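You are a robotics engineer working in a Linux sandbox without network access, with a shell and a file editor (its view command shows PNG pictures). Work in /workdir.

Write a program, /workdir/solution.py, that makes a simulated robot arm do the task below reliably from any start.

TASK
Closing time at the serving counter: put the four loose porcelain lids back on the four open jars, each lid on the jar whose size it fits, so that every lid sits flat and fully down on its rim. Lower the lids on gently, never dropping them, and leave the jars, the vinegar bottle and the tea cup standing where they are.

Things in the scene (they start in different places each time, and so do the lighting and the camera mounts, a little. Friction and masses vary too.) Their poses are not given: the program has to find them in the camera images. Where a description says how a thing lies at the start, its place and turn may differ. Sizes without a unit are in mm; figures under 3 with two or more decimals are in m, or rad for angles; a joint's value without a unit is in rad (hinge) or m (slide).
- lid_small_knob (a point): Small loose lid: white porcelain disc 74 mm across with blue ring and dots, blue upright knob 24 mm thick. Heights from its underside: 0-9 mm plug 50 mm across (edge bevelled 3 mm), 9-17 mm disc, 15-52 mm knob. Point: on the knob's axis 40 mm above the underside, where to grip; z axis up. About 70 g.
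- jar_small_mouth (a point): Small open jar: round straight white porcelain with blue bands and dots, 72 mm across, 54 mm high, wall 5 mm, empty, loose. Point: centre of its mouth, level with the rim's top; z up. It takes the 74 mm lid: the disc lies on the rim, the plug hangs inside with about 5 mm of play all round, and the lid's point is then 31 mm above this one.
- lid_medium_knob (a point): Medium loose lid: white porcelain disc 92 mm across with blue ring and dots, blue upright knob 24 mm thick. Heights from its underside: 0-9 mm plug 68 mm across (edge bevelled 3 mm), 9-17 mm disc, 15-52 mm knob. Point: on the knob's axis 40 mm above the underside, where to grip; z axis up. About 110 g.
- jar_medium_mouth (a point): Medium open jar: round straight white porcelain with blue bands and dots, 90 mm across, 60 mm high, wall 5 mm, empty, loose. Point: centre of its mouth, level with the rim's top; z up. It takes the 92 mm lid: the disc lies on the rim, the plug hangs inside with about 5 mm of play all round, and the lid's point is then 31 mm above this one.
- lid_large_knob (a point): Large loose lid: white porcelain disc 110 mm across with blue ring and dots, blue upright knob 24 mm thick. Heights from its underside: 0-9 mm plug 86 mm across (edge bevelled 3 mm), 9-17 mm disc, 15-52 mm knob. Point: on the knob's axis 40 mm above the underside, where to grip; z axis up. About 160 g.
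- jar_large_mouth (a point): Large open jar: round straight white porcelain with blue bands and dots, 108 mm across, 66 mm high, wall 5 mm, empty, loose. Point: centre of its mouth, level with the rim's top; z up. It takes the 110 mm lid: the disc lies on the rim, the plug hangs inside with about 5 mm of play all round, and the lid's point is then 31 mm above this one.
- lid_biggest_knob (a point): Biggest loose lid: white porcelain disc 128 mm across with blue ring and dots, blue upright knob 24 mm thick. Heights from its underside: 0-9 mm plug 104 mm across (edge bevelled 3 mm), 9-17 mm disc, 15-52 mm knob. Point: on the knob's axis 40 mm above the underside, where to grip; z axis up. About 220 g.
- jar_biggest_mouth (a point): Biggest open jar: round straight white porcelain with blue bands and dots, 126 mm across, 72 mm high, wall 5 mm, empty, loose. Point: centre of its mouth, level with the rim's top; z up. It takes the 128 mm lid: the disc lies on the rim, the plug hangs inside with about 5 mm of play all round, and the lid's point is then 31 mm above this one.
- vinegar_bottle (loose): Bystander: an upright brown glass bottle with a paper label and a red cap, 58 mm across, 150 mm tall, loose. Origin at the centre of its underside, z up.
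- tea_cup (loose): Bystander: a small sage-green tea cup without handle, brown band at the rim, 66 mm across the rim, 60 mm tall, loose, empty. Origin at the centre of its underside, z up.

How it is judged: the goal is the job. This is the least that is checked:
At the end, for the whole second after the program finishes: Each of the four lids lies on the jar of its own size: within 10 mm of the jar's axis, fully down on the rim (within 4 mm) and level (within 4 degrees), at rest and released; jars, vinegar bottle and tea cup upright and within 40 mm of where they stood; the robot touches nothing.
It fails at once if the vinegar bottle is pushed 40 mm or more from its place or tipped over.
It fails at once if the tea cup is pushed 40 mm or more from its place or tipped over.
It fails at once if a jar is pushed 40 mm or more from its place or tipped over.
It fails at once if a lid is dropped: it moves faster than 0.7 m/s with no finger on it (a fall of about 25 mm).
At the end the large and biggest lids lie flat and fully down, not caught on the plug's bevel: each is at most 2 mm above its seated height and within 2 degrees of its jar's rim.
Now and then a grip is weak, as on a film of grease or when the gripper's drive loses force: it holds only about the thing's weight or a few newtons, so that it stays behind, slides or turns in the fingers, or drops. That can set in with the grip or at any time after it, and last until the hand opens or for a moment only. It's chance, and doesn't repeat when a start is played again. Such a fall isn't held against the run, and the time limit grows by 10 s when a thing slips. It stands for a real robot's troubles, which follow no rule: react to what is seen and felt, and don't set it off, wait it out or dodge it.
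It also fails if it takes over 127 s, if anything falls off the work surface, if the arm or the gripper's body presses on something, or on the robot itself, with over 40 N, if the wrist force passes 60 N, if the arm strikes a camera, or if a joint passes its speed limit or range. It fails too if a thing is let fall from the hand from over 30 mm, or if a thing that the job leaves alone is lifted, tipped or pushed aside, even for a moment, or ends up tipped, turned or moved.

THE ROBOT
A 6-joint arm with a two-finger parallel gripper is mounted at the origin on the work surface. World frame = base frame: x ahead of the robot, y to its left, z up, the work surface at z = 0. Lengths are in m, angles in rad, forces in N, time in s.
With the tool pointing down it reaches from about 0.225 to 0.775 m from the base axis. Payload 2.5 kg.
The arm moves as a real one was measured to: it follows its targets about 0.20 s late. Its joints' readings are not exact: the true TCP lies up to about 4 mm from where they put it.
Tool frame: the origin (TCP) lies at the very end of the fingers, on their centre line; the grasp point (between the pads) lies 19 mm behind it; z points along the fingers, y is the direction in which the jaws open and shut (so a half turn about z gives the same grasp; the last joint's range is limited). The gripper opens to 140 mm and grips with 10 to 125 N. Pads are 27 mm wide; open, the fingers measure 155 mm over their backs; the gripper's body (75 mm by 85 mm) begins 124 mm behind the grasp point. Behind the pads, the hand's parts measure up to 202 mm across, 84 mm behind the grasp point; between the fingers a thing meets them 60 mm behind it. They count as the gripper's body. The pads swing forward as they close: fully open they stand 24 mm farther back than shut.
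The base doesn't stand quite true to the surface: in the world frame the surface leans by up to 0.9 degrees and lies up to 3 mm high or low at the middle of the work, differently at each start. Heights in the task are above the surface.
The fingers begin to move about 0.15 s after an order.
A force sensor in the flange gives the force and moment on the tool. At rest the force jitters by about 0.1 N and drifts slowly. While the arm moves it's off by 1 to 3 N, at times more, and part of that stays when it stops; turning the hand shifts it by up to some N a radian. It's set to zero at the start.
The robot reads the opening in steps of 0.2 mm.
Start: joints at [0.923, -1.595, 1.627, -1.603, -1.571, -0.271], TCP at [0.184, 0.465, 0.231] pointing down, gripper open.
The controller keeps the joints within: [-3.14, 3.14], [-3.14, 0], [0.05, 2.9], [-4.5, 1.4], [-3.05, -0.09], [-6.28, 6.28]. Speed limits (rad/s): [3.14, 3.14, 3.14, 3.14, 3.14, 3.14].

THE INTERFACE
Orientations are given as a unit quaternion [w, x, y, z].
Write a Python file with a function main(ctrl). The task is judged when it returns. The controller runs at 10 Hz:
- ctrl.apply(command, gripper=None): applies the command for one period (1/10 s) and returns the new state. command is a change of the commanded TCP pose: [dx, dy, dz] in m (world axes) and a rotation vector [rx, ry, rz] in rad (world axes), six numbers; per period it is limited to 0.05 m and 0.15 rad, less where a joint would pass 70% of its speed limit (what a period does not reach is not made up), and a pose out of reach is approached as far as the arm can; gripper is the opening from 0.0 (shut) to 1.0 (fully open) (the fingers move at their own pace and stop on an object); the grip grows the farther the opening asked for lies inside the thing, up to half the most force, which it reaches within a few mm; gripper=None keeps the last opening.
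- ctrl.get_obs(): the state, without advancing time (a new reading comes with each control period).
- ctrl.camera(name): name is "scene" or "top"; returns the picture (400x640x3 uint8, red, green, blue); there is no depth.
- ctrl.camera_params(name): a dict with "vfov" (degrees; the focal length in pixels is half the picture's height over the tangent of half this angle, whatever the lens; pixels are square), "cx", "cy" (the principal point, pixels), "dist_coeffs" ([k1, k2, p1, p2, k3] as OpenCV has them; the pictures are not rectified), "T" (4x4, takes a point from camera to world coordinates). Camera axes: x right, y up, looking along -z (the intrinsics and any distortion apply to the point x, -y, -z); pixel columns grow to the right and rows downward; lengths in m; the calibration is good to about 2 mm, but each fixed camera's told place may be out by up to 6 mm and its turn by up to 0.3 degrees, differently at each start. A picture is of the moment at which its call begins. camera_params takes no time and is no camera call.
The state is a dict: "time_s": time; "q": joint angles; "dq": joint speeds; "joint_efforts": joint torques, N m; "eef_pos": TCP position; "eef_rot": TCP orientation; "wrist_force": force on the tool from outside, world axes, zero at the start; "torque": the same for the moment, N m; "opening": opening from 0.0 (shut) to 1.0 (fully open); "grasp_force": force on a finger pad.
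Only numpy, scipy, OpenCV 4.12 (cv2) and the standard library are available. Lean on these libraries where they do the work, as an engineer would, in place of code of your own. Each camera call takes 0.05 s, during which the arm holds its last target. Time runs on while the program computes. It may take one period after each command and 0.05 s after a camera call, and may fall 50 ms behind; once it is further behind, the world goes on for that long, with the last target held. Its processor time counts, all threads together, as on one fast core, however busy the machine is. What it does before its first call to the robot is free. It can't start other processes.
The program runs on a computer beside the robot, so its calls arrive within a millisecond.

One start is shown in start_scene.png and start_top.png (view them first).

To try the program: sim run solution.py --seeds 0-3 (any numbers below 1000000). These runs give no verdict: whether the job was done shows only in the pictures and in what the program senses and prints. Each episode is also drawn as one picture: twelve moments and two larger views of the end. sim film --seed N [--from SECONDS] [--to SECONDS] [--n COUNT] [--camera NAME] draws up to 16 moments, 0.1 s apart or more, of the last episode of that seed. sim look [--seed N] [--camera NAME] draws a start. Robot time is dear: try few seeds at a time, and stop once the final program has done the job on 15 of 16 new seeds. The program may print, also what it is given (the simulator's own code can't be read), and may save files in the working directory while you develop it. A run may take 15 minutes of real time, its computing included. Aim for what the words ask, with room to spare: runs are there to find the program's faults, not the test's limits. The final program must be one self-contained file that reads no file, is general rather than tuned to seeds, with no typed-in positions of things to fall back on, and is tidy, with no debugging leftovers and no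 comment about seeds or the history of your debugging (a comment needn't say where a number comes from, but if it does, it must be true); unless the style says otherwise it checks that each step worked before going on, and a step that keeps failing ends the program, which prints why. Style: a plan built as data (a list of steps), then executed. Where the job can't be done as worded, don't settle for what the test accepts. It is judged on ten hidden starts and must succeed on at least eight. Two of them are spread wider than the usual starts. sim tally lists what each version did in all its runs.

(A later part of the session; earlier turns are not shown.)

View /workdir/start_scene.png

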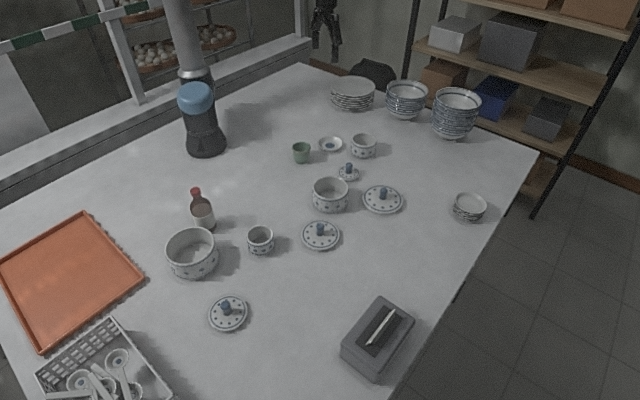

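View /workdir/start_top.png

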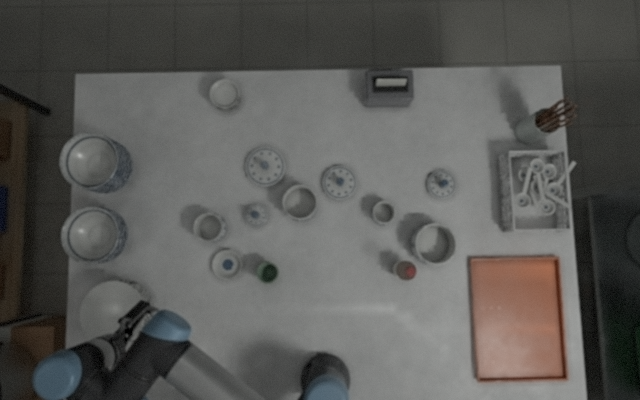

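```bash
cd /workdir; cat > solution.py <<'E'
"""Put four porcelain lids on the jars they fit.

The things are found by matching rendered templates in both cameras.  Sightings and
fingertip touches feed one least-squares model of the cameras, the counter, the arm's
error and the things.  Each lid is gripped by its knob, carried over bare counter where
possible, lined up with its jar by sight and lowered until the wrist feels the rim.
The job is a list of steps (make_plan) that execute runs, checks and repairs.
"""
from collections import Counter
from dataclasses import dataclass

import cv2
import numpy as np
from scipy import ndimage, optimize, sparse
from scipy.sparse.csgraph import dijkstra
from scipy.spatial.transform import Rotation

cv2.setNumThreads(1)

# ------------------------------------------------------------------ the things

DISC_BOTTOM, DISC_TOP, KNOB_TOP = 0.009, 0.017, 0.052   # above a lid's underside
DISC_THICKNESS = DISC_TOP - DISC_BOTTOM
KNOB_RISE = KNOB_TOP - DISC_TOP
KNOB_RADIUS = 0.012
PLUG_INSET = 0.012                                      # disc radius less plug radius
WALL = 0.005
DOT_COUNT, DOT_CIRCLE = 10, 0.67                        # circle as a share of the radius


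@dataclass(frozen=True)
class Part:
    """A round thing.  Its `centre` is the point of its axis at `height` above its base."""
    name: str
    kind: str
    radius: float
    height: float


LIDS = [Part(f"{size} lid", "lid", across / 2, DISC_TOP) for size, across in
        (("biggest", 0.128), ("large", 0.110), ("medium", 0.092), ("small", 0.074))]
JARS = [Part(f"{size} jar", "jar", across / 2, height) for size, across, height in
        (("biggest", 0.126, 0.072), ("large", 0.108, 0.066),
         ("medium", 0.090, 0.060), ("small", 0.072, 0.054))]
JAR_OF = dict(zip(LIDS, JARS))
SAUCER = Part("saucer", "saucer", 0.044, 0.018)         # its blue centre resembles a knob
BOTTLE = Part("vinegar bottle", "bottle", 0.029, 0.150)
CUP = Part("tea cup", "cup", 0.033, 0.060)

# ------------------------------------------------------------------ the robot

PERIOD = 0.1
STROKE = 0.140
OPEN, SHUT = 0.054, 0.010       # openings asked for around a knob and on it
TIP_SETBACK = 0.0027            # the fingertips stand this far behind the TCP at OPEN
TIP_GAP = 0.007                 # from the fingertips to the disc in a grip
FIRM_GRIP = 30.0                # N on a pad
EMPTY_OPENING = 0.016
# Boxes around the hand at OPEN: from and to (behind the TCP), half sizes in tool x and y.
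HAND = np.array([[0.000, 0.050, 0.015, 0.042], [0.050, 0.080, 0.022, 0.065],
                 [0.080, 0.130, 0.022, 0.085], [0.130, 0.230, 0.045, 0.085]])
GRIP_NARROWING = 0.017          # of each half size in y, from OPEN to gripping a knob
TRAVEL_HEIGHT = 0.19            # of the empty hand: above the bottle
CLEARANCE = 0.016               # under a carried lid
VANTAGES = (1.35, -1.2)         # bearings at which the arm is out of the cameras' way
VANTAGE_RADIUS, VANTAGE_HEIGHT = 0.47, 0.23
LAST_REPAIR = 108.0             # s; a lid cannot be redone in the time left after this
MAX_FAILURES = 4

UP = np.array([0.0, 0.0, 1.0])
LEVEL = Rotation.identity()

# Map of the counter: cell (i, j) lies at GRID[i, j].
CELL = 0.003
GRID_SHAPE = (300, 500)
GRID = np.array([0.0, -0.75]) + CELL * np.moveaxis(np.indices(GRID_SHAPE), 0, -1)
GRID_RADIUS = np.linalg.norm(GRID, axis=2)
SEARCHED = (GRID_RADIUS > 0.2) & (GRID_RADIUS < 0.87) & (GRID[..., 0] > 0.08) \
    & (np.abs(GRID[..., 1]) < 0.68)
COARSE = np.s_[::4, ::4]        # the cells used for routes


class StepFailed(Exception):
    """A step's check showed that it did not work."""


def circle(centre, radius, count=40, phase=0.0, tilt=LEVEL):
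    angle = phase + np.arange(count) * 2 * np.pi / count
    return centre + radius * np.column_stack([np.cos(angle), np.sin(angle)]) @ tilt.as_matrix().T[:2]


def pointing_down(yaw):
    return Rotation.from_euler("xz", [np.pi, yaw])


def bearing(vector):
    return np.arctan2(vector[1], vector[0])


def gap(a, b):
    """Horizontal distance."""
    return np.linalg.norm(a[..., :2] - b[..., :2], axis=-1)


def blur(image, sigma):
    return cv2.GaussianBlur(image, (0, 0), sigma)


# ------------------------------------------------------------------ seeing

class Camera:
    """A calibrated camera, in OpenCV's axes, whose told pose can be corrected."""

    def __init__(self, ctrl, name, sharpness):
        params = ctrl.camera_params(name)
        self.ctrl, self.name = ctrl, name
        self.grey_blur, self.colour_blur = sharpness    # pixels
        focal = 200 / np.tan(np.radians(params["vfov"]) / 2)
        self.K = np.array([[focal, 0, params["cx"]], [0, focal, params["cy"]], [0, 0, 1]])
        self.dist = np.asarray(params["dist_coeffs"], float)
        pose = np.asarray(params["T"], float)
        self.told_pos, self.told_R = pose[:3, 3], (pose[:3, :3] * [1, -1, -1]).T
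        self.correct(np.zeros(6))

    def correct(self, error):
        self.pos = self.told_pos + error[:3]
        self.R = cv2.Rodrigues(error[3:])[0] @ self.told_R

    def project(self, points):
        local = (np.reshape(points, (-1, 3)) - self.pos) @ self.R.T
        pixels = cv2.projectPoints(local, np.zeros(3), np.zeros(3), self.K, self.dist)[0]
        return pixels.reshape(np.shape(points)[:-1] + (2,))

    def at_height(self, pixel, z):
        """The point at height z that is seen at this pixel."""
        ideal = cv2.undistortPoints(np.reshape(pixel, (1, 1, 2)), self.K, self.dist)
        ray = self.R.T @ np.append(ideal, 1)
        return self.pos + ray * (z - self.pos[2]) / ray[2]

    def on_grid(self, image, z):
        """The image resampled on the map, taking everything in it to lie at height z."""
        origin = np.append(GRID[0, 0], z) - self.pos
        homography = self.R @ np.column_stack([[0, CELL, 0], [CELL, 0, 0], origin])
        maps = cv2.initUndistortRectifyMap(self.K, self.dist, np.linalg.inv(homography),
                                           np.eye(3), GRID_SHAPE[::-1], cv2.CV_32FC1)
        return cv2.remap(image, *maps, cv2.INTER_LINEAR, borderMode=cv2.BORDER_REPLICATE)

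    def view(self, frames=5):
        """Several frames averaged against noise."""
        shots = [self.ctrl.camera(self.name) for _ in range(frames)]
        return View(self, np.mean(shots, axis=0, dtype=np.float32))


def detail(rgb):
    """Fine light and dark, whatever the lighting."""
    grey = np.log(rgb + 8).mean(axis=2)
    return np.tanh((blur(grey, 0.6) - blur(grey, 1.6)) / 0.15)


def blueness(rgb):
    """Local blue, which shadows do not disturb."""
    blue = np.log((rgb[..., 2] + 8) / (rgb[..., 0] + 8))
    return np.tanh((blur(blue, 0.7) - blur(blue, 3.0)) / 0.2)


def shade(level, blue=0.0):
    return tuple(150 * level * (1 + k * blue) for k in (-1, 0, 1))


def paint_layers(camera, part, centre, tilt, phase):
    """A part's look: the shade of the counter, and convex patches from back to front."""
    axis = tilt.apply(UP)
    radius, top = part.radius, part.height
    pattern, knob = shade(0.65, 0.22), shade(0.45, 0.31)

    def ring(r, z):
        return camera.project(circle(centre + axis * (z - top), r, tilt=tilt))

    if part.kind == "saucer":
        return shade(0.84), [(ring(radius, top), shade(1.05)), (ring(radius - 0.004, top), shade(0.8)),
                             (ring(0.027, 0.005), shade(1)), (ring(0.018, 0.005), knob)]
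    if part.kind == "jar":
        wall, edge = shade(0.81), ring(radius, top - 0.001)
        bands = [(0, wall), (0.09, pattern), (0.19, wall), (0.38, shade(0.76, 0.04)),
                 (0.54, wall), (0.865, pattern), (0.955, wall)]
        layers = [(np.vstack([ring(radius, top * share), edge]), colour) for share, colour in bands]
        mouth = ring(radius - WALL - 0.0012, top)
        layers += [(ring(radius - 0.0008, top), shade(1.05)), (mouth, shade(0.76))]
        area, floor = cv2.intersectConvexConvex(np.float32(mouth), np.float32(ring(radius - 0.008, WALL)))
        return shade(0.88), layers + ([(floor.reshape(-1, 2), wall)] if area > 1 else [])
    layers = [(np.vstack([ring(radius, DISC_BOTTOM + 0.002), ring(radius, top - 0.003)]), shade(0.78)),
              (ring(radius - 0.001, top - 0.002), shade(1)),
              (ring(0.90 * radius, top - 0.0005), pattern), (ring(0.85 * radius, top - 0.0005), shade(1))]
    if phase is None:       # the lid's turn is not known yet: smear the dots into a faint ring
        layers += [(ring((DOT_CIRCLE + 0.04) * radius, top), shade(0.91, 0.04)),
                   (ring((DOT_CIRCLE - 0.04) * radius, top), shade(1))]
    else:
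        layers += [(camera.project(circle(dot, 0.06 * radius, 10, tilt=tilt)), pattern)
                   for dot in circle(centre, DOT_CIRCLE * radius, DOT_COUNT, phase, tilt)]
    layers.append((np.vstack([ring(0.010, top), ring(0.011, KNOB_TOP - 0.002)]), knob))
    return shade(0.84), layers


def fill(image, pixels, colour):
    hull = cv2.convexHull(np.round(pixels * 16).astype(np.int32))
    cv2.fillConvexPoly(image, hull, colour, cv2.LINE_8, shift=4)


def render(camera, part, centre, tilt, phase, hidden):
    """Template terms (feature, template, mask, weight), their top left pixel, and the share in view."""
    fine = 4
    counter, layers = paint_layers(camera, part, centre, tilt, phase)
    outline = np.vstack([pixels for pixels, _ in layers])
    corner = np.floor(outline.min(axis=0)).astype(int) - 3
    width, height = np.ceil(outline.max(axis=0)).astype(int) + 4 - corner
    canvas = np.full((height * fine, width * fine, 4), (*counter, 0), np.uint8)
    for pixels, colour in layers:
        fill(canvas, (pixels - corner + 0.5) * fine - 0.5, (*colour, 255))
    canvas = np.float32(cv2.resize(canvas, (width, height), interpolation=cv2.INTER_AREA))
    mask = np.float32(cv2.dilate(canvas[..., 3], np.ones((3, 3))) > 200)
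    whole = mask.sum()
    for solid in hidden:
        fill(mask, camera.project(solid) - corner, 0)
    grey = detail(blur(canvas[..., :3], camera.grey_blur))
    if part.kind == "jar":
        terms = [(detail, grey, mask, 1.0)]
    else:
        blue = blueness(blur(canvas[..., :3], camera.colour_blur))
        disc = mask.copy()      # without the knob, which looks the same on every lid
        if part.kind == "lid":
            ends = (centre, centre + tilt.apply(UP) * KNOB_RISE)
            fill(disc, camera.project(np.vstack([circle(end, 0.019, 16) for end in ends])) - corner, 0)
        terms = [(detail, grey, disc, 0.35), (blueness, blue, mask, 0.35), (blueness, blue, disc, 0.3)]
    return terms, corner, mask.sum() / whole


def peak(scores):
    """Height and sub-pixel place (column, row) of the top of a score map."""
    col, row = np.add(cv2.minMaxLoc(scores[1:-1, 1:-1])[3], 1)
    near = scores[row - 1:row + 2, col - 1:col + 2]
    slope = np.array([near[1, 2] - near[1, 0], near[2, 1] - near[0, 1]]) / 2
    twist = (near[2, 2] + near[0, 0] - near[0, 2] - near[2, 0]) / 4
    curvature = [[np.diff(near[1], 2)[0], twist], [twist, np.diff(near[:, 1], 2)[0]]]
    shift = -np.linalg.lstsq(curvature, slope, rcond=None)[0]
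    return float(near[1, 1]), np.array([col, row]) + np.clip(shift, -0.7, 0.7)


@dataclass
class Sighting:
    camera: Camera
    score: float
    pixel: np.ndarray
    centre: np.ndarray      # at the height that was assumed

    @property
    def usable(self):
        return self.score > 0.45

    @property
    def sigma(self):
        """Expected error in pixels."""
        return 0.12 + 0.3 * max(0.0, 0.9 - self.score) + 4 * max(0.0, 0.9 - self.score) ** 2


class View:
    """A picture in which parts can be located."""

    def __init__(self, camera, rgb):
        self.camera, self.rgb = camera, rgb
        self.features = {feature: feature(rgb) for feature in (detail, blueness)}

    def locate(self, part, centre, reach, rounds=3, tilt=LEVEL, hidden=()):
        """Best match within `reach` of `centre`, ignoring what the `hidden` solids cover."""
        phase = None
        for _ in range(rounds):
            score, pixel = self._match(part, centre, reach, tilt, phase, hidden)
            centre, reach = self.camera.at_height(pixel, centre[2]), 0.003
            if part.kind == "lid":
                phase = self._dot_phase(part, centre, tilt)
        return Sighting(self.camera, score, pixel, centre)

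    def _match(self, part, centre, reach, tilt, phase, hidden):
        camera = self.camera
        terms, corner, in_view = render(camera, part, centre, tilt, phase, hidden)
        margin = int(np.ceil(reach * camera.K[0, 0] / np.linalg.norm(centre - camera.pos))) + 1
        size = np.array(terms[0][1].shape[::-1])
        scores = 0
        for feature, template, mask, weight in terms:
            window = cv2.getRectSubPix(self.features[feature], (size + 2 * margin).tolist(),
                                       (corner + (size - 1) / 2).tolist())
            product = cv2.matchTemplate(window, template * mask, cv2.TM_CCORR)
            energy = np.abs(cv2.matchTemplate(window ** 2, mask, cv2.TM_CCORR)) + 1e-4 * mask.sum()
            scores = scores + weight * product / np.sqrt(energy * (mask * template ** 2).sum() + 1e-9)
        score, place = peak(scores)
        return score * min(1.0, in_view / 0.5), camera.project(centre) + place - margin

    def _dot_phase(self, lid, centre, tilt):
        pixels = self.camera.project(circle(centre, DOT_CIRCLE * lid.radius, 80, tilt=tilt))
        darkness = -ndimage.map_coordinates(self.features[detail], pixels.T[::-1], order=1)
        return -np.angle(np.fft.rfft(darkness)[DOT_COUNT]) / DOT_COUNT

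    def colour_spots(self, mix, z, across):
        """Map of spots up to `across` wide at height z whose log colour scores high on `mix`."""
        tint = self.camera.on_grid(np.log(self.rgb + 8) @ np.float32(mix), z)
        return blur(cv2.morphologyEx(tint, cv2.MORPH_TOPHAT, np.ones((int(across / CELL) | 1,) * 2)), 3)


def strongest(response, count):
    """Places of the highest peaks of a map."""
    peaks = (response == ndimage.maximum_filter(response, 15)) & SEARCHED
    return GRID[peaks][np.argsort(-response[peaks])[:count]]


def knob_places(top):
    return strongest(blur(top.camera.on_grid(top.features[blueness], 0.035), 2), 20)


def rim_places(top):
    distance = np.hypot(*(np.indices((61, 61)) - 30)) * CELL
    responses = []
    for jar in JARS:
        rim, inside = (np.exp(-0.5 * ((distance - jar.radius + inset) / 0.003) ** 2)
                       for inset in (WALL / 2, 2 * WALL))
        responses.append(cv2.filter2D(top.camera.on_grid(top.features[detail], jar.height), -1,
                                      rim / rim.sum() - inside / inside.sum()))
    return strongest(np.max(responses, axis=0), 20)


def find_porcelain(top, scene):
    """{part: (top sighting, scene sighting)}, giving each place to at most one part."""
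    guesses = []
    for places, parts in ((knob_places(top), LIDS + [SAUCER]), (rim_places(top), JARS)):
        for xy in places:
            for part in parts:
                above = top.locate(part, np.append(xy, part.height), 0.012, rounds=1)
                if above.score > 0.35:
                    above = top.locate(part, above.centre, 0.003, rounds=2)
                    aside = scene.locate(part, above.centre, 0.022, rounds=2)
                    guesses.append((above.score + aside.score, part, above, aside))
    places = []
    for total, part, above, aside in sorted(guesses, key=lambda guess: -guess[0]):
        options = next((options for centre, options in places if gap(centre, above.centre) < 0.06), None)
        if options is None:
            options = {}
            places.append((above.centre, options))
        if total > 0.9:
            options.setdefault(part, (total, above, aside))
    parts = LIDS + JARS + [SAUCER]
    totals = np.array([[options.get(part, (0,))[0] for _, options in places] for part in parts])
    return {parts[i]: places[j][1][parts[i]][1:]
            for i, j in zip(*optimize.linear_sum_assignment(totals, maximize=True)) if totals[i, j]}


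def find_bystanders(top, scene):
    """{part: xy} of the bottle, by its red cap, and the cup, by its green."""
    red = [view.colour_spots([1, -1, 0], BOTTLE.height - 0.006, 0.05) for view in (top, scene)]
    cap = np.minimum(red[0], ndimage.maximum_filter(red[1], 11)) + 0.1 * red[0]
    green = blur(top.colour_spots([-1, 2, -1], 0.04, 0.1), 4)
    return {part: strongest(response, 1)[0] for part, response in ((BOTTLE, cap), (CUP, green))
            if response[SEARCHED].max() > 0.1}


def find_clutter(top):
    """Map of whatever does not look like bare counter."""
    log = np.log(top.rgb + 8)
    tint = log[..., 0] - log[..., 2]
    busy = (blur(np.abs(top.features[detail]), 1.5) > 0.14) | (np.abs(tint - np.median(tint)) > 0.25)
    return top.camera.on_grid(np.float32(busy), 0.05) > 0.5


def fit_lid(lid, top, scene, centre):
    """Summed score, centre and tilt of a lid near `centre` that may rest on anything."""
    def sight(centre, tilt, reach):
        pair = [view.locate(lid, centre, reach, rounds=2, tilt=tilt) for view in (top, scene)]
        point = optimize.least_squares(lambda p: np.concatenate(
            [(s.camera.project(p) - s.pixel) / s.sigma for s in pair]), centre, method="lm").x
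        return sum(s.score for s in pair), point

    def tilted(lean):
        return Rotation.from_rotvec(np.append(lean, 0))

    score, centre = sight(centre, LEVEL, 0.006)
    best = optimize.minimize(lambda lean: -sight(centre, tilted(lean), 0.008)[0], [0, 0], method="Nelder-Mead",
                             options={"initial_simplex": [[0.15, 0], [-0.1, 0.13], [-0.1, -0.13]], "maxfev": 24})
    if np.linalg.norm(best.x) > 0.1 and -best.fun > score + 0.1:
        return *sight(centre, tilted(best.x), 0.008), tilted(best.x)
    return score, centre, LEVEL


# ------------------------------------------------------------------ the measured model

class Estimator:
    """Least squares over the cameras' errors, the counter's plane, the arm's error and the things.

    Every point is linear in the unknowns: a 3 x N matrix to be applied to `x`, whose
    first entry is the constant 1 and whose others are in standard deviations.
    """
    N = 400

    def __init__(self, cameras):
        self.x = np.eye(self.N)[0]
        self.count = 1
        self.sightings, self.facts = [], []
        self.cameras = {camera: self.unknowns([0.003] * 3 + [0.0025] * 3) for camera in cameras}
        self.plane = self.unknowns([0.002, 0.007, 0.007])
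        self.arm_error = self.unknowns([0.0017] * 3), self.unknowns([0.005] * 3)
        self.covariance = None

    def unknowns(self, sigmas):
        rows = np.zeros((len(sigmas), self.N))
        rows[:, self.count:self.count + len(sigmas)] = np.diag(sigmas)
        self.count += len(sigmas)
        return rows

    def known(self, value):
        return np.multiply.outer(value, np.eye(1, self.N)[0])

    def near(self, point, sigmas):
        return self.known(point) + self.unknowns(sigmas)

    def counter(self, xy):
        """Height of the counter."""
        return np.array([1, xy[0] - 0.45, xy[1]]) @ self.plane

    def standing(self, part, xy):
        """Centre of a part that stands on the counter near xy."""
        return np.vstack([self.near(xy[:2], [0.05, 0.05]), self.counter(xy) + self.known(part.height)])

    def tcp(self, reading):
        """Where the TCP truly is; its error turns with the arm and changes with the reach."""
        error = self.arm_error[0] + (np.hypot(*reading[:2]) - 0.5) * self.arm_error[1]
        return self.known(reading) + Rotation.from_euler("z", bearing(reading)).as_matrix() @ error

    def reading_for(self, point):
        """The TCP reading that puts the true TCP at this point."""
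        return 2 * point - self.value(self.tcp(point))

    def value(self, rows):
        return rows @ self.x

    def sigma(self, row):
        row = row[1:len(self.covariance) + 1]
        return np.sqrt(row @ self.covariance @ row)

    def saw(self, point, sighting):
        if sighting.usable:
            self.sightings.append((point, sighting))

    def assume_zero(self, row, sigma):
        self.facts.append(row / sigma)

    def solve(self):
        used = slice(self.count)
        facts = np.reshape(self.facts, (-1, self.N))[:, used]
        groups = []
        for camera, error in self.cameras.items():
            seen = [(point[:, used], s.pixel, [s.sigma]) for point, s in self.sightings if s.camera is camera]
            groups.append((camera, error[:, used], *map(np.array, zip(*seen))))

        def residuals(free):
            x = np.append(1, free)
            misfits = [facts @ x]
            for camera, error, points, pixels, sigmas in groups:
                camera.correct(error @ x)
                misfits.append(((camera.project(points @ x) - pixels) / sigmas).ravel())
            misfits = np.concatenate(misfits)
            return np.append(free, 2 * np.arcsinh(misfits / 2))     # outliers count for less

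        fit = optimize.least_squares(residuals, self.x[1:self.count], ftol=1e-4, max_nfev=15)
        residuals(fit.x)
        self.x[1:self.count] = fit.x
        self.covariance = np.linalg.inv(fit.jac.T @ fit.jac)


# ------------------------------------------------------------------ moving

class Arm:
    """Smooth and guarded motions on top of the controller's increments."""

    def __init__(self, ctrl):
        self.ctrl = ctrl
        self.obs = ctrl.get_obs()
        self.target, self.target_rot = self.pos, self.rot
        self.gripper = None
        self.holding = False

    @property
    def pos(self):
        return np.array(self.obs["eef_pos"])

    @property
    def rot(self):
        return Rotation.from_quat(self.obs["eef_rot"], scalar_first=True)

    @property
    def opening(self):
        return self.obs["opening"] * STROKE

    @property
    def wrench(self):
        return np.append(self.obs["wrist_force"], self.obs["torque"])

    def step(self, pos, rot):
        """One period.  Notices a held lid leaving the fingers."""
        command = np.append(pos - self.target, (rot * self.target_rot.inv()).as_rotvec())
        self.obs = self.ctrl.apply(command, self.gripper)
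        self.target, self.target_rot = pos, rot
        if self.holding and self.opening < EMPTY_OPENING:
            self.holding = False
            raise StepFailed("the lid slipped out of the fingers")

    def wait(self, periods):
        """Stand still; returns the mean wrench of the last few periods."""
        wrenches = []
        for _ in range(periods):
            self.step(self.target, self.target_rot)
            wrenches.append(self.wrench)
        return np.mean(wrenches[-3:], axis=0)

    def set_opening(self, opening):
        self.gripper = opening / STROKE

    def follow(self, path, speed, rot=None):
        """Run along a polyline from the present target, easing in and out, turning evenly to `rot`."""
        path = np.vstack([self.target, path])
        start_rot = self.target_rot
        turn = np.zeros(3) if rot is None else (rot * start_rot.inv()).as_rotvec()
        along = np.append(0, np.cumsum(np.linalg.norm(np.diff(path, axis=0), axis=1) + 1e-9))
        swing = np.abs(np.diff(bearing(path.T))).sum()
        cruise = max(along[-1] / speed, np.linalg.norm(turn), swing) / PERIOD   # at most 1 rad/s
        ramp = np.hanning(int(np.clip(30 * np.sqrt(along[-1]), 4, 8)))[1:-1]
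        progress = np.cumsum(np.convolve(np.ones(int(cruise) + 1), ramp))
        for share in progress / progress[-1]:
            pos = np.array([np.interp(share * along[-1], along, axis) for axis in path.T])
            self.step(pos, Rotation.from_rotvec(share * turn) * start_rot)

    def reach(self, pos, speed, rot=None):
        """Move in a straight line and come to rest there, in free space."""
        for _ in range(3):
            self.follow(pos, speed, rot)
            self.wait(4)
            if np.linalg.norm(self.pos - pos) < 0.0015:
                return
            self.target, self.target_rot = self.pos, self.rot
        raise StepFailed(f"the arm does not reach {np.round(pos, 3)}")

    def rise(self, z, speed=0.3):
        if z > self.target[2]:
            self.follow(np.append(self.target[:2], z), speed)

    def travel(self, xy, rot, z=TRAVEL_HEIGHT):
        """Take the empty hand over everything, in an arc around the base."""
        self.rise(TRAVEL_HEIGHT)
        radius, angle, height = np.linspace([np.hypot(*self.target[:2]), bearing(self.target), self.target[2]],
                                            [np.hypot(*xy[:2]), bearing(xy), z], 30).T
        self.follow(np.column_stack([radius * np.cos(angle), radius * np.sin(angle), height]), 0.45, rot)
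        self.wait(1)

    def feel_down(self, depth, speed=0.007):
        """Creep down to a contact and ease off.  Returns its TCP reading and the wrench, or None."""
        free = self.wait(2)
        for _ in range(int(depth / (speed * PERIOD))):
            self.step(self.target - UP * speed * PERIOD, self.target_rot)
            felt = self.wrench - free
            if felt[2] > 2.5:
                contact = self.pos + UP * felt[2] / 30e3
                self.step(np.append(self.target[:2], contact[2]), self.target_rot)
                return contact, self.wrench - free
            free += 0.15 * felt
        return None

    def hand_solids(self):
        """Corners of the boxes around the gripping hand."""
        return [self.pos + self.rot.apply([(x * dx, y * (dy - GRIP_NARROWING), -z) for x in (-1, 1)
                                           for y in (-1, 1) for z in (low, high)])
                for low, high, dx, dy in HAND]


def hand_gaps(xy, yaw, points):
    """Horizontal distance of each of the hand's boxes (rows) from each point (columns)."""
    local = (points[:, :2] - xy[:2]) @ np.array([[np.cos(yaw), -np.sin(yaw)], [np.sin(yaw), np.cos(yaw)]])
    return np.linalg.norm(np.maximum(np.abs(local) - HAND[:, None, 2:], 0), axis=2)


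def cheapest_route(cost, start, goal):
    """Smoothed least-cost route between two places, given the cost of each coarse cell."""
    cells = GRID[COARSE].reshape(-1, 2)
    index = np.arange(cost.size).reshape(cost.shape)
    pairs = [(index[:-1], index[1:]), (index[:, :-1], index[:, 1:]),
             (index[:-1, :-1], index[1:, 1:]), (index[:-1, 1:], index[1:, :-1])]
    a, b = (np.concatenate([pair[k].ravel() for pair in pairs]) for k in (0, 1))
    weights = gap(cells[a], cells[b]) * (cost.flat[a] + cost.flat[b])
    first, last = (np.argmin(gap(cells, end)) for end in (start, goal))
    graph = sparse.csr_matrix((weights, (a, b)), shape=(cost.size,) * 2)
    towards = dijkstra(graph, directed=False, indices=last, return_predecessors=True)[1]
    nodes = [first]
    while nodes[-1] != last:
        nodes.append(towards[nodes[-1]])
    route = np.vstack([[start[:2]] * 6, cells[nodes[1:-1]], [goal[:2]] * 6])
    return np.vstack([ndimage.gaussian_filter1d(route, 2, axis=0, mode="nearest"), goal[:2]])


# ------------------------------------------------------------------ the job

class Job:
    """What is known about the counter, and the steps that act on it."""

    def __init__(self, ctrl):
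        self.arm = Arm(ctrl)
        self.top, self.scene = Camera(ctrl, "top", (0.9, 2.15)), Camera(ctrl, "scene", (0.6, 1.45))
        self.model = Estimator((self.top, self.scene))
        self.points = {}        # part: its centre, in the model's unknowns
        self.perched = {}       # lid that is not flat on the counter: its tilt
        self.clutter = None     # coarse map of unnamed things and their shadows
        self.in_hand = None     # the held lid's centre in the tool frame, in the model's unknowns
        self.slid = 0.0         # how far it has been seen to slide down since the grip

    # -- what stands where

    def centre(self, part):
        return self.model.value(self.points[part])

    def counter_height(self, xy):
        return self.model.value(self.model.counter(xy))

    def obstacles(self, without=None):
        """Upright cylinders (x, y, top, radius) around the known things."""
        rows = []
        for part in self.points:
            if part != without:
                x, y, z = self.centre(part)
                rows.append((x, y, z, part.radius))
                if part.kind == "lid":
                    rows.append((x, y, z + KNOB_RISE, KNOB_RADIUS))
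        return np.array(rows)

    def solids_before(self, part, centre):
        """Outlines of the things that can hide a part at `centre` from the scene camera."""
        solids = []
        for other in self.points:
            at = self.centre(other)
            if other != part and gap(at, centre) > 0.05 and gap(at, self.scene.pos) < gap(centre, self.scene.pos):
                base = circle(at - UP * other.height, other.radius, 16)
                head = circle(at, 0.016 if other == BOTTLE else other.radius, 16)
                solids.append(np.vstack([base, base + UP * other.height * 0.65, head]))
                if other.kind == "lid":
                    solids.append(np.vstack([circle(at + UP * z, KNOB_RADIUS, 8) for z in (0, KNOB_RISE)]))
        return solids

    def best_yaw(self, tcp, without=None):
        """(yaw, room): the turn that keeps the hand clear and shows the camera the gap between the fingers."""
        things = self.obstacles(without)
        within_height = tcp[2] + HAND[:, :1] < things[:, 2] + 0.01
        clutter = GRID[COARSE][self.clutter]
        options = []
        for turn in np.radians(np.arange(-90, 90, 10)):
            yaw = bearing(self.scene.pos - tcp) + turn
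            room = np.min(hand_gaps(tcp, yaw, things) - things[:, 3], where=within_height, initial=1.0)
            crowding = np.sum(hand_gaps(tcp, yaw, clutter)[2] < 0.015)
            options.append((200 * max(0.0, 0.025 - room) + 0.1 * crowding + turn ** 2, yaw, room))
        return min(options)[1:]

    def free_room(self, without=()):
        """Coarse map of the distance to the nearest known thing."""
        return np.min([gap(GRID[COARSE], self.centre(part)) - part.radius
                       for part in self.points if part not in without], axis=0)

    def work_area(self):
        """Coarse map of where the arm moves freely among the things."""
        ys = [self.centre(part)[1] for part in LIDS + JARS]
        y = GRID[COARSE][..., 1]
        return (GRID_RADIUS[COARSE] > 0.28) & (GRID_RADIUS[COARSE] < 0.71) & (GRID[COARSE][..., 0] > 0.22) \
            & (y > min(ys)) & (y < max(ys))

    # -- looking

    def vantage_views(self):
        """Yield both cameras' views with the arm swung aside, the nearer side first."""
        for angle in sorted(VANTAGES, key=lambda angle: abs(angle - bearing(self.arm.target))):
            xy = VANTAGE_RADIUS * np.array([np.cos(angle), np.sin(angle)])
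            self.arm.travel(xy, None, VANTAGE_HEIGHT)
            self.arm.wait(1)
            yield self.top.view(), self.scene.view()

    def sight_held(self, lid):
        """Where the model expects the held lid, and where the scene camera sees it."""
        point = self.model.tcp(self.arm.pos) + self.arm.rot.as_matrix() @ self.in_hand
        expected = self.model.value(point)
        view = self.scene.view(4)
        hidden = self.arm.hand_solids() + self.solids_before(lid, expected)
        sighting = view.locate(lid, expected - UP * self.slid, 0.014, hidden=hidden)
        if sighting.score < 0.7:
            lower = view.locate(lid, expected - UP * 0.018, 0.012, hidden=hidden)
            if lower.score > sighting.score + 0.15:
                sighting = lower
        return point, sighting

    def measure_held(self, lid):
        """Add a sighting of the held lid to the model, telling a slide from a sideways error."""
        model = self.model
        point, sighting = self.sight_held(lid)
        slide = model.unknowns([0.015])[0]
        point = point + model.unknowns([0.0008, 0.0008, 0.0004]) - np.outer(UP, slide)
        model.saw(point, sighting)
        model.solve()
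        self.slid = model.value(slide)
        if self.slid < max(0.003, 2.5 * model.sigma(slide)):
            self.slid = 0.0
            model.assume_zero(slide, 0.0002)
            model.solve()
        return model.value(point), sighting

    def search_lid(self, lid, top, scene):
        """(score, centre, tilt) of the best match anywhere on the counter or on a thing."""
        others = [self.centre(other) for other in LIDS if other != lid]
        guesses = []
        for xy in knob_places(top):
            above = top.locate(lid, np.append(xy, 0.035), 0.015, rounds=2)
            if above.score < 0.4:
                continue
            for lift in np.arange(0, 0.09, 0.014):
                centre = self.top.at_height(above.pixel, self.counter_height(xy) + DISC_TOP + lift)
                if min(np.linalg.norm(centre - other) for other in others) > 0.03:
                    aside = scene.locate(lid, centre, 0.007, rounds=1)
                    guesses.append((above.score + aside.score, centre))
        guesses.sort(key=lambda guess: -guess[0])
        return max((fit_lid(lid, top, scene, centre) for _, centre in guesses[:2]),
                   key=lambda fit: fit[0], default=(0.0, None, None))

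    def record_lid(self, lid, centre, tilt):
        if tilt is LEVEL and centre[2] < self.counter_height(centre) + DISC_TOP + 0.005:
            self.points[lid] = self.model.standing(lid, centre)
            for row, value in zip(self.points[lid][:2], centre):
                self.model.assume_zero(row - self.model.known(value), 0.0015)
            self.perched.pop(lid, None)
        else:
            self.points[lid] = self.model.near(centre, [0.002] * 3)
            self.perched[lid] = tilt
        self.model.solve()

    def seat_of(self, lid):
        """Centre of the lid when it is on its jar."""
        return self.centre(JAR_OF[lid]) + UP * DISC_THICKNESS

    # -- touching

    def touch_down(self, point, rot):
        """Lower the open fingertips onto a level surface expected at `point`; returns where they met it."""
        model, arm = self.model, self.arm
        reading = model.reading_for(point - UP * TIP_SETBACK)
        doubt = 0.003 + 3 * model.sigma(model.counter(point) - model.tcp(reading)[2])
        arm.set_opening(OPEN)
        arm.travel(reading, rot)
        arm.reach(reading + UP * doubt, 0.25, rot)
        touch = arm.feel_down(2 * doubt + 0.003, speed=0.008)
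        if touch is None:
            raise StepFailed("the fingertips met nothing")
        return model.tcp(touch[0]) + model.known(UP * TIP_SETBACK)

    def put_down(self, lid):
        """Set the held lid straight back down where it was gripped."""
        self.arm.follow(np.append(self.arm.target[:2], self.centre(lid)[2] + TIP_GAP + self.slid + 0.008), 0.12)
        self.arm.wait(2)
        self.arm.feel_down(0.02 + self.slid, speed=0.01)

    def let_go(self):
        self.arm.holding = False
        self.arm.set_opening(OPEN)
        self.arm.wait(5)

    # -- the steps

    def survey(self):
        """Find all the things and fit the model to both cameras' sightings."""
        top, scene = self.top.view(6), self.scene.view(6)
        other_views = self.vantage_views()
        while True:
            found, bystanders = find_porcelain(top, scene), find_bystanders(top, scene)
            missing = [part.name for part in LIDS + JARS + [BOTTLE] if part not in {**found, **bystanders}]
            if not missing:
                break
            top, scene = next(other_views, (None, None))
            if top is None:
                raise StepFailed("cannot find the " + ", ".join(missing))
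        model = self.model
        for part, xy in bystanders.items():
            self.points[part] = model.known(np.append(xy, part.height))
        for part, (above, aside) in found.items():
            self.points[part] = model.standing(part, above.centre)
            model.saw(self.points[part], above)
            model.saw(self.points[part], aside)
        model.solve()
        model.sightings.clear()     # sight again, now knowing what hides what
        for part in found:
            if part != SAUCER:
                centre = self.centre(part)
                model.saw(self.points[part], top.locate(part, centre, 0.005))
                model.saw(self.points[part], scene.locate(part, centre, 0.005,
                                                          hidden=self.solids_before(part, centre)))
        model.solve()
        self.clutter = find_clutter(top)[COARSE] & (self.free_room() > 0.025)
        return ", ".join(f"{part.name} {np.round(self.centre(part)[:2], 3)}" for part in self.points)

    def gauge(self, lid):
        """Touch the counter by the lid's jar, unless its height there is known well enough."""
        model, jar = self.model, self.centre(JAR_OF[lid])
        doubt = model.sigma(model.counter(jar) - model.tcp(jar)[2])
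        if doubt < 0.0013 or gap(jar, self.centre(lid)) < 0.15:
            return "not needed"
        bare = self.work_area() & (self.free_room() > 0.06) & ~ndimage.binary_dilation(self.clutter, iterations=4)
        places = GRID[COARSE][bare]
        for xy in places[np.argsort(gap(places, jar))[:40]]:
            point = np.append(xy, self.counter_height(xy))
            yaw, room = self.best_yaw(point)
            if room > 0.025:
                tips = self.touch_down(point, pointing_down(yaw))
                model.assume_zero(tips[2] - model.counter(xy), 0.0005)
                self.arm.rise(TRAVEL_HEIGHT)
                model.solve()
                return f"touched the counter {gap(xy, jar) * 1000:.0f} mm from the jar"
        return "no bare place to touch"

    def grip(self, lid):
        """Close the fingers on the knob, just above the disc."""
        model, arm = self.model, self.arm
        centre = self.centre(lid)
        yaw, room = self.best_yaw(centre, without=lid)
        if room < 0.002:
            raise StepFailed("there is no room for the hand")
        if lid in self.perched:
            tilt = self.perched[lid]
            axis, rot = tilt.apply(UP), tilt * pointing_down(yaw)
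            reading = model.reading_for(centre + axis * (TIP_GAP + 0.002))
            arm.set_opening(OPEN)
            arm.travel(reading + axis * 0.05, rot)
            arm.follow(reading + axis * 0.05, 0.2, rot)
            arm.reach(reading, 0.05, rot)
        else:
            tips = self.touch_down(centre, pointing_down(yaw))
            model.assume_zero(tips[2] - self.points[lid][2], 0.0005)
            arm.rise(arm.target[2] + TIP_SETBACK + TIP_GAP)
            arm.wait(2)
        arm.set_opening(SHUT)
        arm.wait(5)
        if not EMPTY_OPENING < arm.opening < 2 * KNOB_RADIUS + 0.004 or arm.obs["grasp_force"] < FIRM_GRIP:
            raise StepFailed(f"no firm grip: {arm.opening * 1000:.0f} mm, {arm.obs['grasp_force']:.0f} N")
        arm.holding, self.slid = True, 0.0
        offset = arm.rot.as_matrix().T @ (self.points[lid] - model.tcp(arm.pos))
        offset[1] = 0       # the jaws centre the knob between them
        self.in_hand = offset + model.unknowns([0.0007, 0.0004, 0.0003])
        point, sighting = self.sight_held(lid)
        model.saw(point, sighting)
        model.solve()
        return f"match {sighting.score:.2f}, {model.value(self.in_hand)[0] * 1000:+.1f} mm along the pads"

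    def lift(self, lid):
        """Raise the lid a little and see that it comes along."""
        arm = self.arm
        tilt = self.perched.get(lid, LEVEL)
        arm.reach(arm.target + UP * (0.02 + lid.radius * np.sin(tilt.magnitude())), 0.08)
        if tilt is not LEVEL:
            arm.reach(arm.target, 0.08, tilt.inv() * arm.target_rot)
        _, sighting = self.measure_held(lid)
        if self.slid or arm.obs["grasp_force"] < FIRM_GRIP:
            self.put_down(lid)
            raise StepFailed(f"the grip is weak: the lid slid {self.slid * 1000:.0f} mm")
        return f"match {sighting.score:.2f}"

    def carry(self, lid):
        """Take the lid to just above its jar, around the other things rather than over them."""
        model, arm, jar = self.model, self.arm, JAR_OF[lid]
        hang = -model.value(arm.rot.as_matrix() @ self.in_hand)[2] + DISC_TOP      # TCP to underside
        hover = self.centre(jar) + UP * (CLEARANCE + hang)
        yaw, room = self.best_yaw(hover - UP * (CLEARANCE + DISC_BOTTOM), without=lid)
        if room < 0.002:
            self.put_down(lid)
            raise StepFailed("there is no room for the hand at the jar")
        rot = pointing_down(yaw)
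        goal = model.reading_for(hover)
        goal[:2] -= rot.apply(model.value(self.in_hand))[:2]

        overlap = lid.radius + 0.025 - self.free_room(without=(lid, jar))
        by_bottle = 0.14 - gap(GRID[COARSE], self.centre(BOTTLE))
        cost = 1 + 250 * np.maximum(overlap, 0) + 400 * np.maximum(by_bottle, 0) + 20 * ~self.work_area() \
            + 8 * ndimage.uniform_filter(np.float32(self.clutter), 9)
        route = cheapest_route(cost, arm.target, goal)

        things, z = self.obstacles(without=lid), goal[2]
        along = np.cumsum(gap(route, np.vstack([arm.target[:2], route[:-1]])) + 1e-9)
        start_yaw = bearing(arm.target_rot.apply([1, 0, 0]))
        turn = (rot * arm.target_rot.inv()).as_rotvec()[2]
        for xy, share in zip(route, along / along[-1]):
            under_lid = gap(things, xy) - things[:, 3] < lid.radius + 0.014
            under_hand = hand_gaps(xy, start_yaw + share * turn, things) - things[:, 3] < 0.008
            z = max(z, np.max(things[:, 2] + CLEARANCE + hang, where=under_lid, initial=0),
                    np.max(things[:, 2] + CLEARANCE - HAND[:, :1], where=under_hand, initial=0))
        arm.rise(z, 0.15)
        arm.wait(1)
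        arm.follow(np.column_stack([route, np.full(len(route), z)]), 0.22, rot)
        arm.reach(goal, 0.12, rot)
        return f"{along[-1] * 1000:.0f} mm at {(z - hang) * 1000:.0f} mm above the counter"

    def align(self, lid):
        """Centre the lid over its jar by sight."""
        for _ in range(3):
            centre, sighting = self.measure_held(lid)
            error = (self.centre(JAR_OF[lid]) - centre) * [1, 1, 0]
            self.arm.follow(self.arm.target + error, 0.04)
            if np.linalg.norm(error) < 0.004:
                return f"match {sighting.score:.2f}, corrected by {np.round(error[:2] * 1000, 1)} mm"
            self.arm.wait(3)
        raise StepFailed("the lid does not come to rest over its jar")

    def lower(self, lid):
        """Lower the lid until its disc is felt on the rim, shifting it if the plug lands there first."""
        model, arm, jar = self.model, self.arm, JAR_OF[lid]

        def height_over_seat(reading):
            held = model.tcp(reading) + arm.rot.as_matrix() @ self.in_hand
            return held[2] - self.points[jar][2] - model.known(DISC_THICKNESS + self.slid)

        above = model.value(height_over_seat(arm.target))
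        arm.follow(arm.target - UP * max(0.0, above - DISC_BOTTOM - 0.005), 0.05)
        arm.wait(2)
        for _ in range(4):
            touch = arm.feel_down(model.value(height_over_seat(arm.target)) + TIP_GAP + self.slid + 0.006)
            if touch is None:
                raise StepFailed("the lid met no rim")
            contact, wrench = touch
            height = model.value(height_over_seat(contact))
            if height < 0.004:
                if height > -0.003 and not self.slid:
                    model.assume_zero(height_over_seat(contact) - model.known(0.0005), 0.0008)
                return f"felt the rim {height * 1000:+.1f} mm from where it was expected"
            lever = FLANGE_TO_TCP + TIP_GAP + DISC_TOP
            pressed = (np.array([-wrench[4], wrench[3]]) - lever * wrench[:2]) / max(wrench[2], 1.0)
            if np.linalg.norm(pressed) < 0.5 * (lid.radius - PLUG_INSET):
                break
            arm.rise(arm.target[2] + 0.002)
            arm.follow(arm.target - 0.005 * np.append(pressed, 0) / np.linalg.norm(pressed), 0.03)
            arm.wait(2)
        raise StepFailed(f"the lid stops {height * 1000:.0f} mm above its seat")

    def release(self, lid):
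        """Open the fingers and take the hand straight up."""
        self.let_go()
        if self.arm.opening < OPEN - 0.005:
            raise StepFailed("the fingers did not open")
        self.points[lid] = self.points[JAR_OF[lid]] + self.model.known(UP * DISC_THICKNESS)
        self.perched[lid] = LEVEL
        self.arm.rise(TRAVEL_HEIGHT)
        self.model.solve()
        return "done"

    def refind(self, lid):
        """After a failure: let go, stand aside and see where the lid is now."""
        self.let_go()
        for top, scene in self.vantage_views():
            score, centre, tilt = self.search_lid(lid, top, scene)
            if score > 1.15:
                self.record_lid(lid, centre, tilt)
                return f"at {np.round(centre, 3)}, tilted {np.degrees(tilt.magnitude()):.0f} deg, match {score:.2f}"
        raise StepFailed("the lid is not to be seen knob up")

    def inspect(self):
        """Stand aside and see that every lid lies on its jar."""
        unseen, report = list(LIDS), []
        for top, scene in self.vantage_views():
            for lid in list(unseen):
                score, centre, tilt = fit_lid(lid, top, scene, self.seat_of(lid))
                if score > 1.15:
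                    unseen.remove(lid)
                    self.record_lid(lid, centre, tilt)
                    report.append(f"{lid.name} {np.round((centre - self.seat_of(lid)) * 1000, 1)} mm")
            if not unseen:
                break
        astray = [lid for lid in LIDS if lid in unseen or not self.is_seated(lid)]
        if astray:
            raise NotSeated(astray[0], "; ".join(report))
        return "; ".join(report)

    def is_seated(self, lid):
        centre, seat = self.centre(lid), self.seat_of(lid)
        return self.perched.get(lid) is LEVEL and gap(centre, seat) < 0.005 and abs(centre[2] - seat[2]) < 0.005


FLANGE_TO_TCP = 0.24


class NotSeated(StepFailed):
    def __init__(self, lid, report):
        super().__init__(f"the {lid.name} is not seen on its seat ({report})")
        self.lid = lid


# ------------------------------------------------------------------ the plan

@dataclass(frozen=True)
class Step:
    action: str             # the name of a Job method
    lid: Part = None

    def __str__(self):
        return f"{self.action} {self.lid.name}" if self.lid else self.action


def lid_steps(lid):
    return [Step(action, lid) for action in ("grip", "lift", "carry", "align", "lower", "release")]


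def make_plan():
    """Bigger lids go first: they are seen best, so they sharpen the model for the smaller ones."""
    plan = [Step("survey")]
    for lid in LIDS:
        plan += [Step("gauge", lid)] + lid_steps(lid)
    return plan + [Step("inspect")]


def execute(job, plan):
    """Run the steps; after a failure, find the lid again and redo its steps."""
    failures = Counter()
    while plan:
        step, *plan = plan
        try:
            outcome = getattr(job, step.action)(*([step.lid] if step.lid else []))
        except StepFailed as failure:
            now = job.arm.obs["time_s"]
            print(f"{now:5.1f} s  {step} FAILED: {failure}")
            lid = getattr(failure, "lid", step.lid)
            failures[lid] += 1
            if lid is None or step.action == "refind" or failures[lid] >= MAX_FAILURES:
                print(f"Stopped: {step} keeps failing: {failure}")
                return
            if step.action == "inspect":
                if now > LAST_REPAIR:
                    print(f"Stopped: no time is left to redo the {lid.name}")
                    return
                plan = [step]
            plan = [Step("refind", lid)] + lid_steps(lid) + [later for later in plan if later.lid != lid]
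            continue
        print(f"{job.arm.obs['time_s']:5.1f} s  {step}: {outcome}")
        if step.action == "refind" and job.is_seated(step.lid):
            plan = [later for later in plan if later.lid != step.lid]
    print("All four lids are on their jars.")


def main(ctrl):
    execute(Job(ctrl), make_plan())
E
cat > off.py <<'E'
import solution as S, pickle, glob, time, numpy as np, cv2
class C:
    def __init__(s,d): s.d=d
    def camera_params(s,n): return s.d['p'][n]
    def camera(s,n): return s.d[n]
    def get_obs(s): return dict(eef_pos=np.array([.184,.465,.231]),eef_rot=np.array([0,.827,.562,0]))
ims=[]
for f in sorted(glob.glob('data/s*.pkl')):
    d=pickle.load(open(f,'rb')); j=S.Job(C(d)); t=time.process_time(); j.survey(); t=time.process_time()-t
    top,scene=j.top.view(1),j.scene.view(1)
    im=np.clip(j.top.on_grid(d['top'],.04)[...,::-1]*1.4,0,255).astype(np.uint8).copy()
    px=lambda p: tuple(int(v) for v in ((p[:2]-S.GRID[0,0])/S.CELL)[::-1])
    for p in S.GRID[S.COARSE][j.clutter]: cv2.circle(im,px(p),1,(0,255,255),-1)
    for p in j.points: cv2.circle(im,px(j.centre(p)),int(p.radius/S.CELL),dict(lid=(255,0,0),jar=(0,0,255),cup=(0,255,0)).get(p.kind,(255,0,255)),1)
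    print(f,'%.1f'%t,len(j.points),len(j.model.sightings),[round(j.best_yaw(j.centre(l),l)[1]*1e3) for l in S.LIDS],np.round([s.score for _,s in j.model.sightings if s.camera is j.scene],2))
    ims.append(im[30:,30:470])
cv2.imwrite('v.png',np.vstack([np.hstack(ims[i:i+4]) for i in range(0,20,4)]))
E
export OMP_NUM_THREADS=1 OPENBLAS_NUM_THREADS=1; python3 off.py
```

View /workdir/v.png

```text
data/s00.pkl 2.4 11 16 [34, 89, 43, 51] [0.72 0.92 0.87 0.72 0.78 0.83 0.73 0.82]
data/s01.pkl 2.5 11 16 [121, 126, 29, 28] [0.94 0.92 0.81 0.78 0.71 0.69 0.72 0.8 ]
data/s02.pkl 2.4 11 16 [79, 25, 47, 73] [0.93 0.92 0.83 0.83 0.72 0.71 0.74 0.78]
data/s03.pkl 2.3 11 16 [72, 77, 85, 69] [0.94 0.87 0.8  0.86 0.77 0.71 0.77 0.75]
data/s04.pkl 2.3 11 16 [30, 28, 89, 82] [0.93 0.91 0.89 0.83 0.65 0.67 0.72 0.71]
data/s05.pkl 2.1 11 16 [39, 91, 78, 43] [0.85 0.92 0.78 0.84 0.75 0.78 0.77 0.74]
data/s06.pkl 2.0 11 16 [55, 45, 55, 46] [0.95 0.92 0.86 0.75 0.65 0.74 0.69 0.67]
data/s07.pkl 2.4 11 16 [32, 48, 28, 45] [0.94 0.85 0.83 0.86 0.7  0.74 0.71 0.66]
data/s08.pkl 2.5 11 16 [114, 59, 52, 48] [0.92 0.83 0.84 0.72 0.73 0.74 0.75 0.73]
data/s09.pkl 2.7 11 16 [56, 49, 53, 33] [0.93 0.91 0.89 0.72 0.78 0.8  0.82 0.8 ]
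data/s10.pkl 2.5 11 16 [50, 30, 68, 58] [0.87 0.88 0.79 0.72 0.85 0.77 0.72 0.81]
data/s11.pkl 2.6 11 16 [60, 24, 36, 32] [0.88 0.89 0.89 0.84 0.71 0.71 0.76 0.74]
data/s12.pkl 2.6 11 16 [116, 50, 42, 106] [0.93 0.93 0.9  0.8  0.6  0.69 0.57 0.71]
data/s13.pkl 2.3 11 16 [25, 43, 60, 41] [0.9  0.88 0.89 0.83 0.71 0.7  0.81 0.77]
data/s14.pkl 2.2 11 16 [90, 47, 30, 28] [0.95 0.94 0.9  0.82 0.72 0.67 0.63 0.67]
data/s15.pkl 2.2 11 16 [121, 83, 63, 32] [0.94 0.85 0.91 0.7  0.69 0.71 0.7  0.65]
data/s16.pkl 2.2 11 16 [27, 75, 77, 55] [0.94 0.92 0.85 0.86 0.69 0.72 0.68 0.73]
data/s17.pkl 3.0 11 16 [52, 63, 43, 35] [0.79 0.91 0.7  0.71 0.71 0.83 0.74 0.79]
Traceback (most recent call last):
  File "/workdir/off.py", line 9, in <module>
    d=pickle.load(open(f,'rb')); j=S.Job(C(d)); t=time.process_time(); j.survey(); t=time.process_time()-t
                                                                       ~~~~~~~~^^
  File "/workdir/solution.py", line 782, in survey
    top, scene = next(other_views, (None, None))
                 ~~~~^^^^^^^^^^^^^^^^^^^^^^^^^^^
  File "/workdir/solution.py", line 681, in vantage_views
    self.arm.travel(xy, None, VANTAGE_HEIGHT)
    ~~~~~~~~~~~~~~~^^^^^^^^^^^^^^^^^^^^^^^^^^
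  File "/workdir/solution.py", line 556, in travel
    self.follow(np.column_stack([radius * np.cos(angle), radius * np.sin(angle), height]), 0.45, rot)
    ~~~~~~~~~~~^^^^^^^^^^^^^^^^^^^^^^^^^^^^^^^^^^^^^^^^^^^^^^^^^^^^^^^^^^^^^^^^^^^^^^^^^^^^^^^^^^^^^^
  File "/workdir/solution.py", line 535, in follow
    self.step(pos, Rotation.from_rotvec(share * turn) * start_rot)
    ~~~~~~~~~^^^^^^^^^^^^^^^^^^^^^^^^^^^^^^^^^^^^^^^^^^^^^^^^^^^^^
  File "/workdir/solution.py", line 506, in step
    self.obs = self.ctrl.apply(command, self.gripper)
               ^^^^^^^^^^^^^^^
AttributeError: 'C' object has no attribute 'apply'
```

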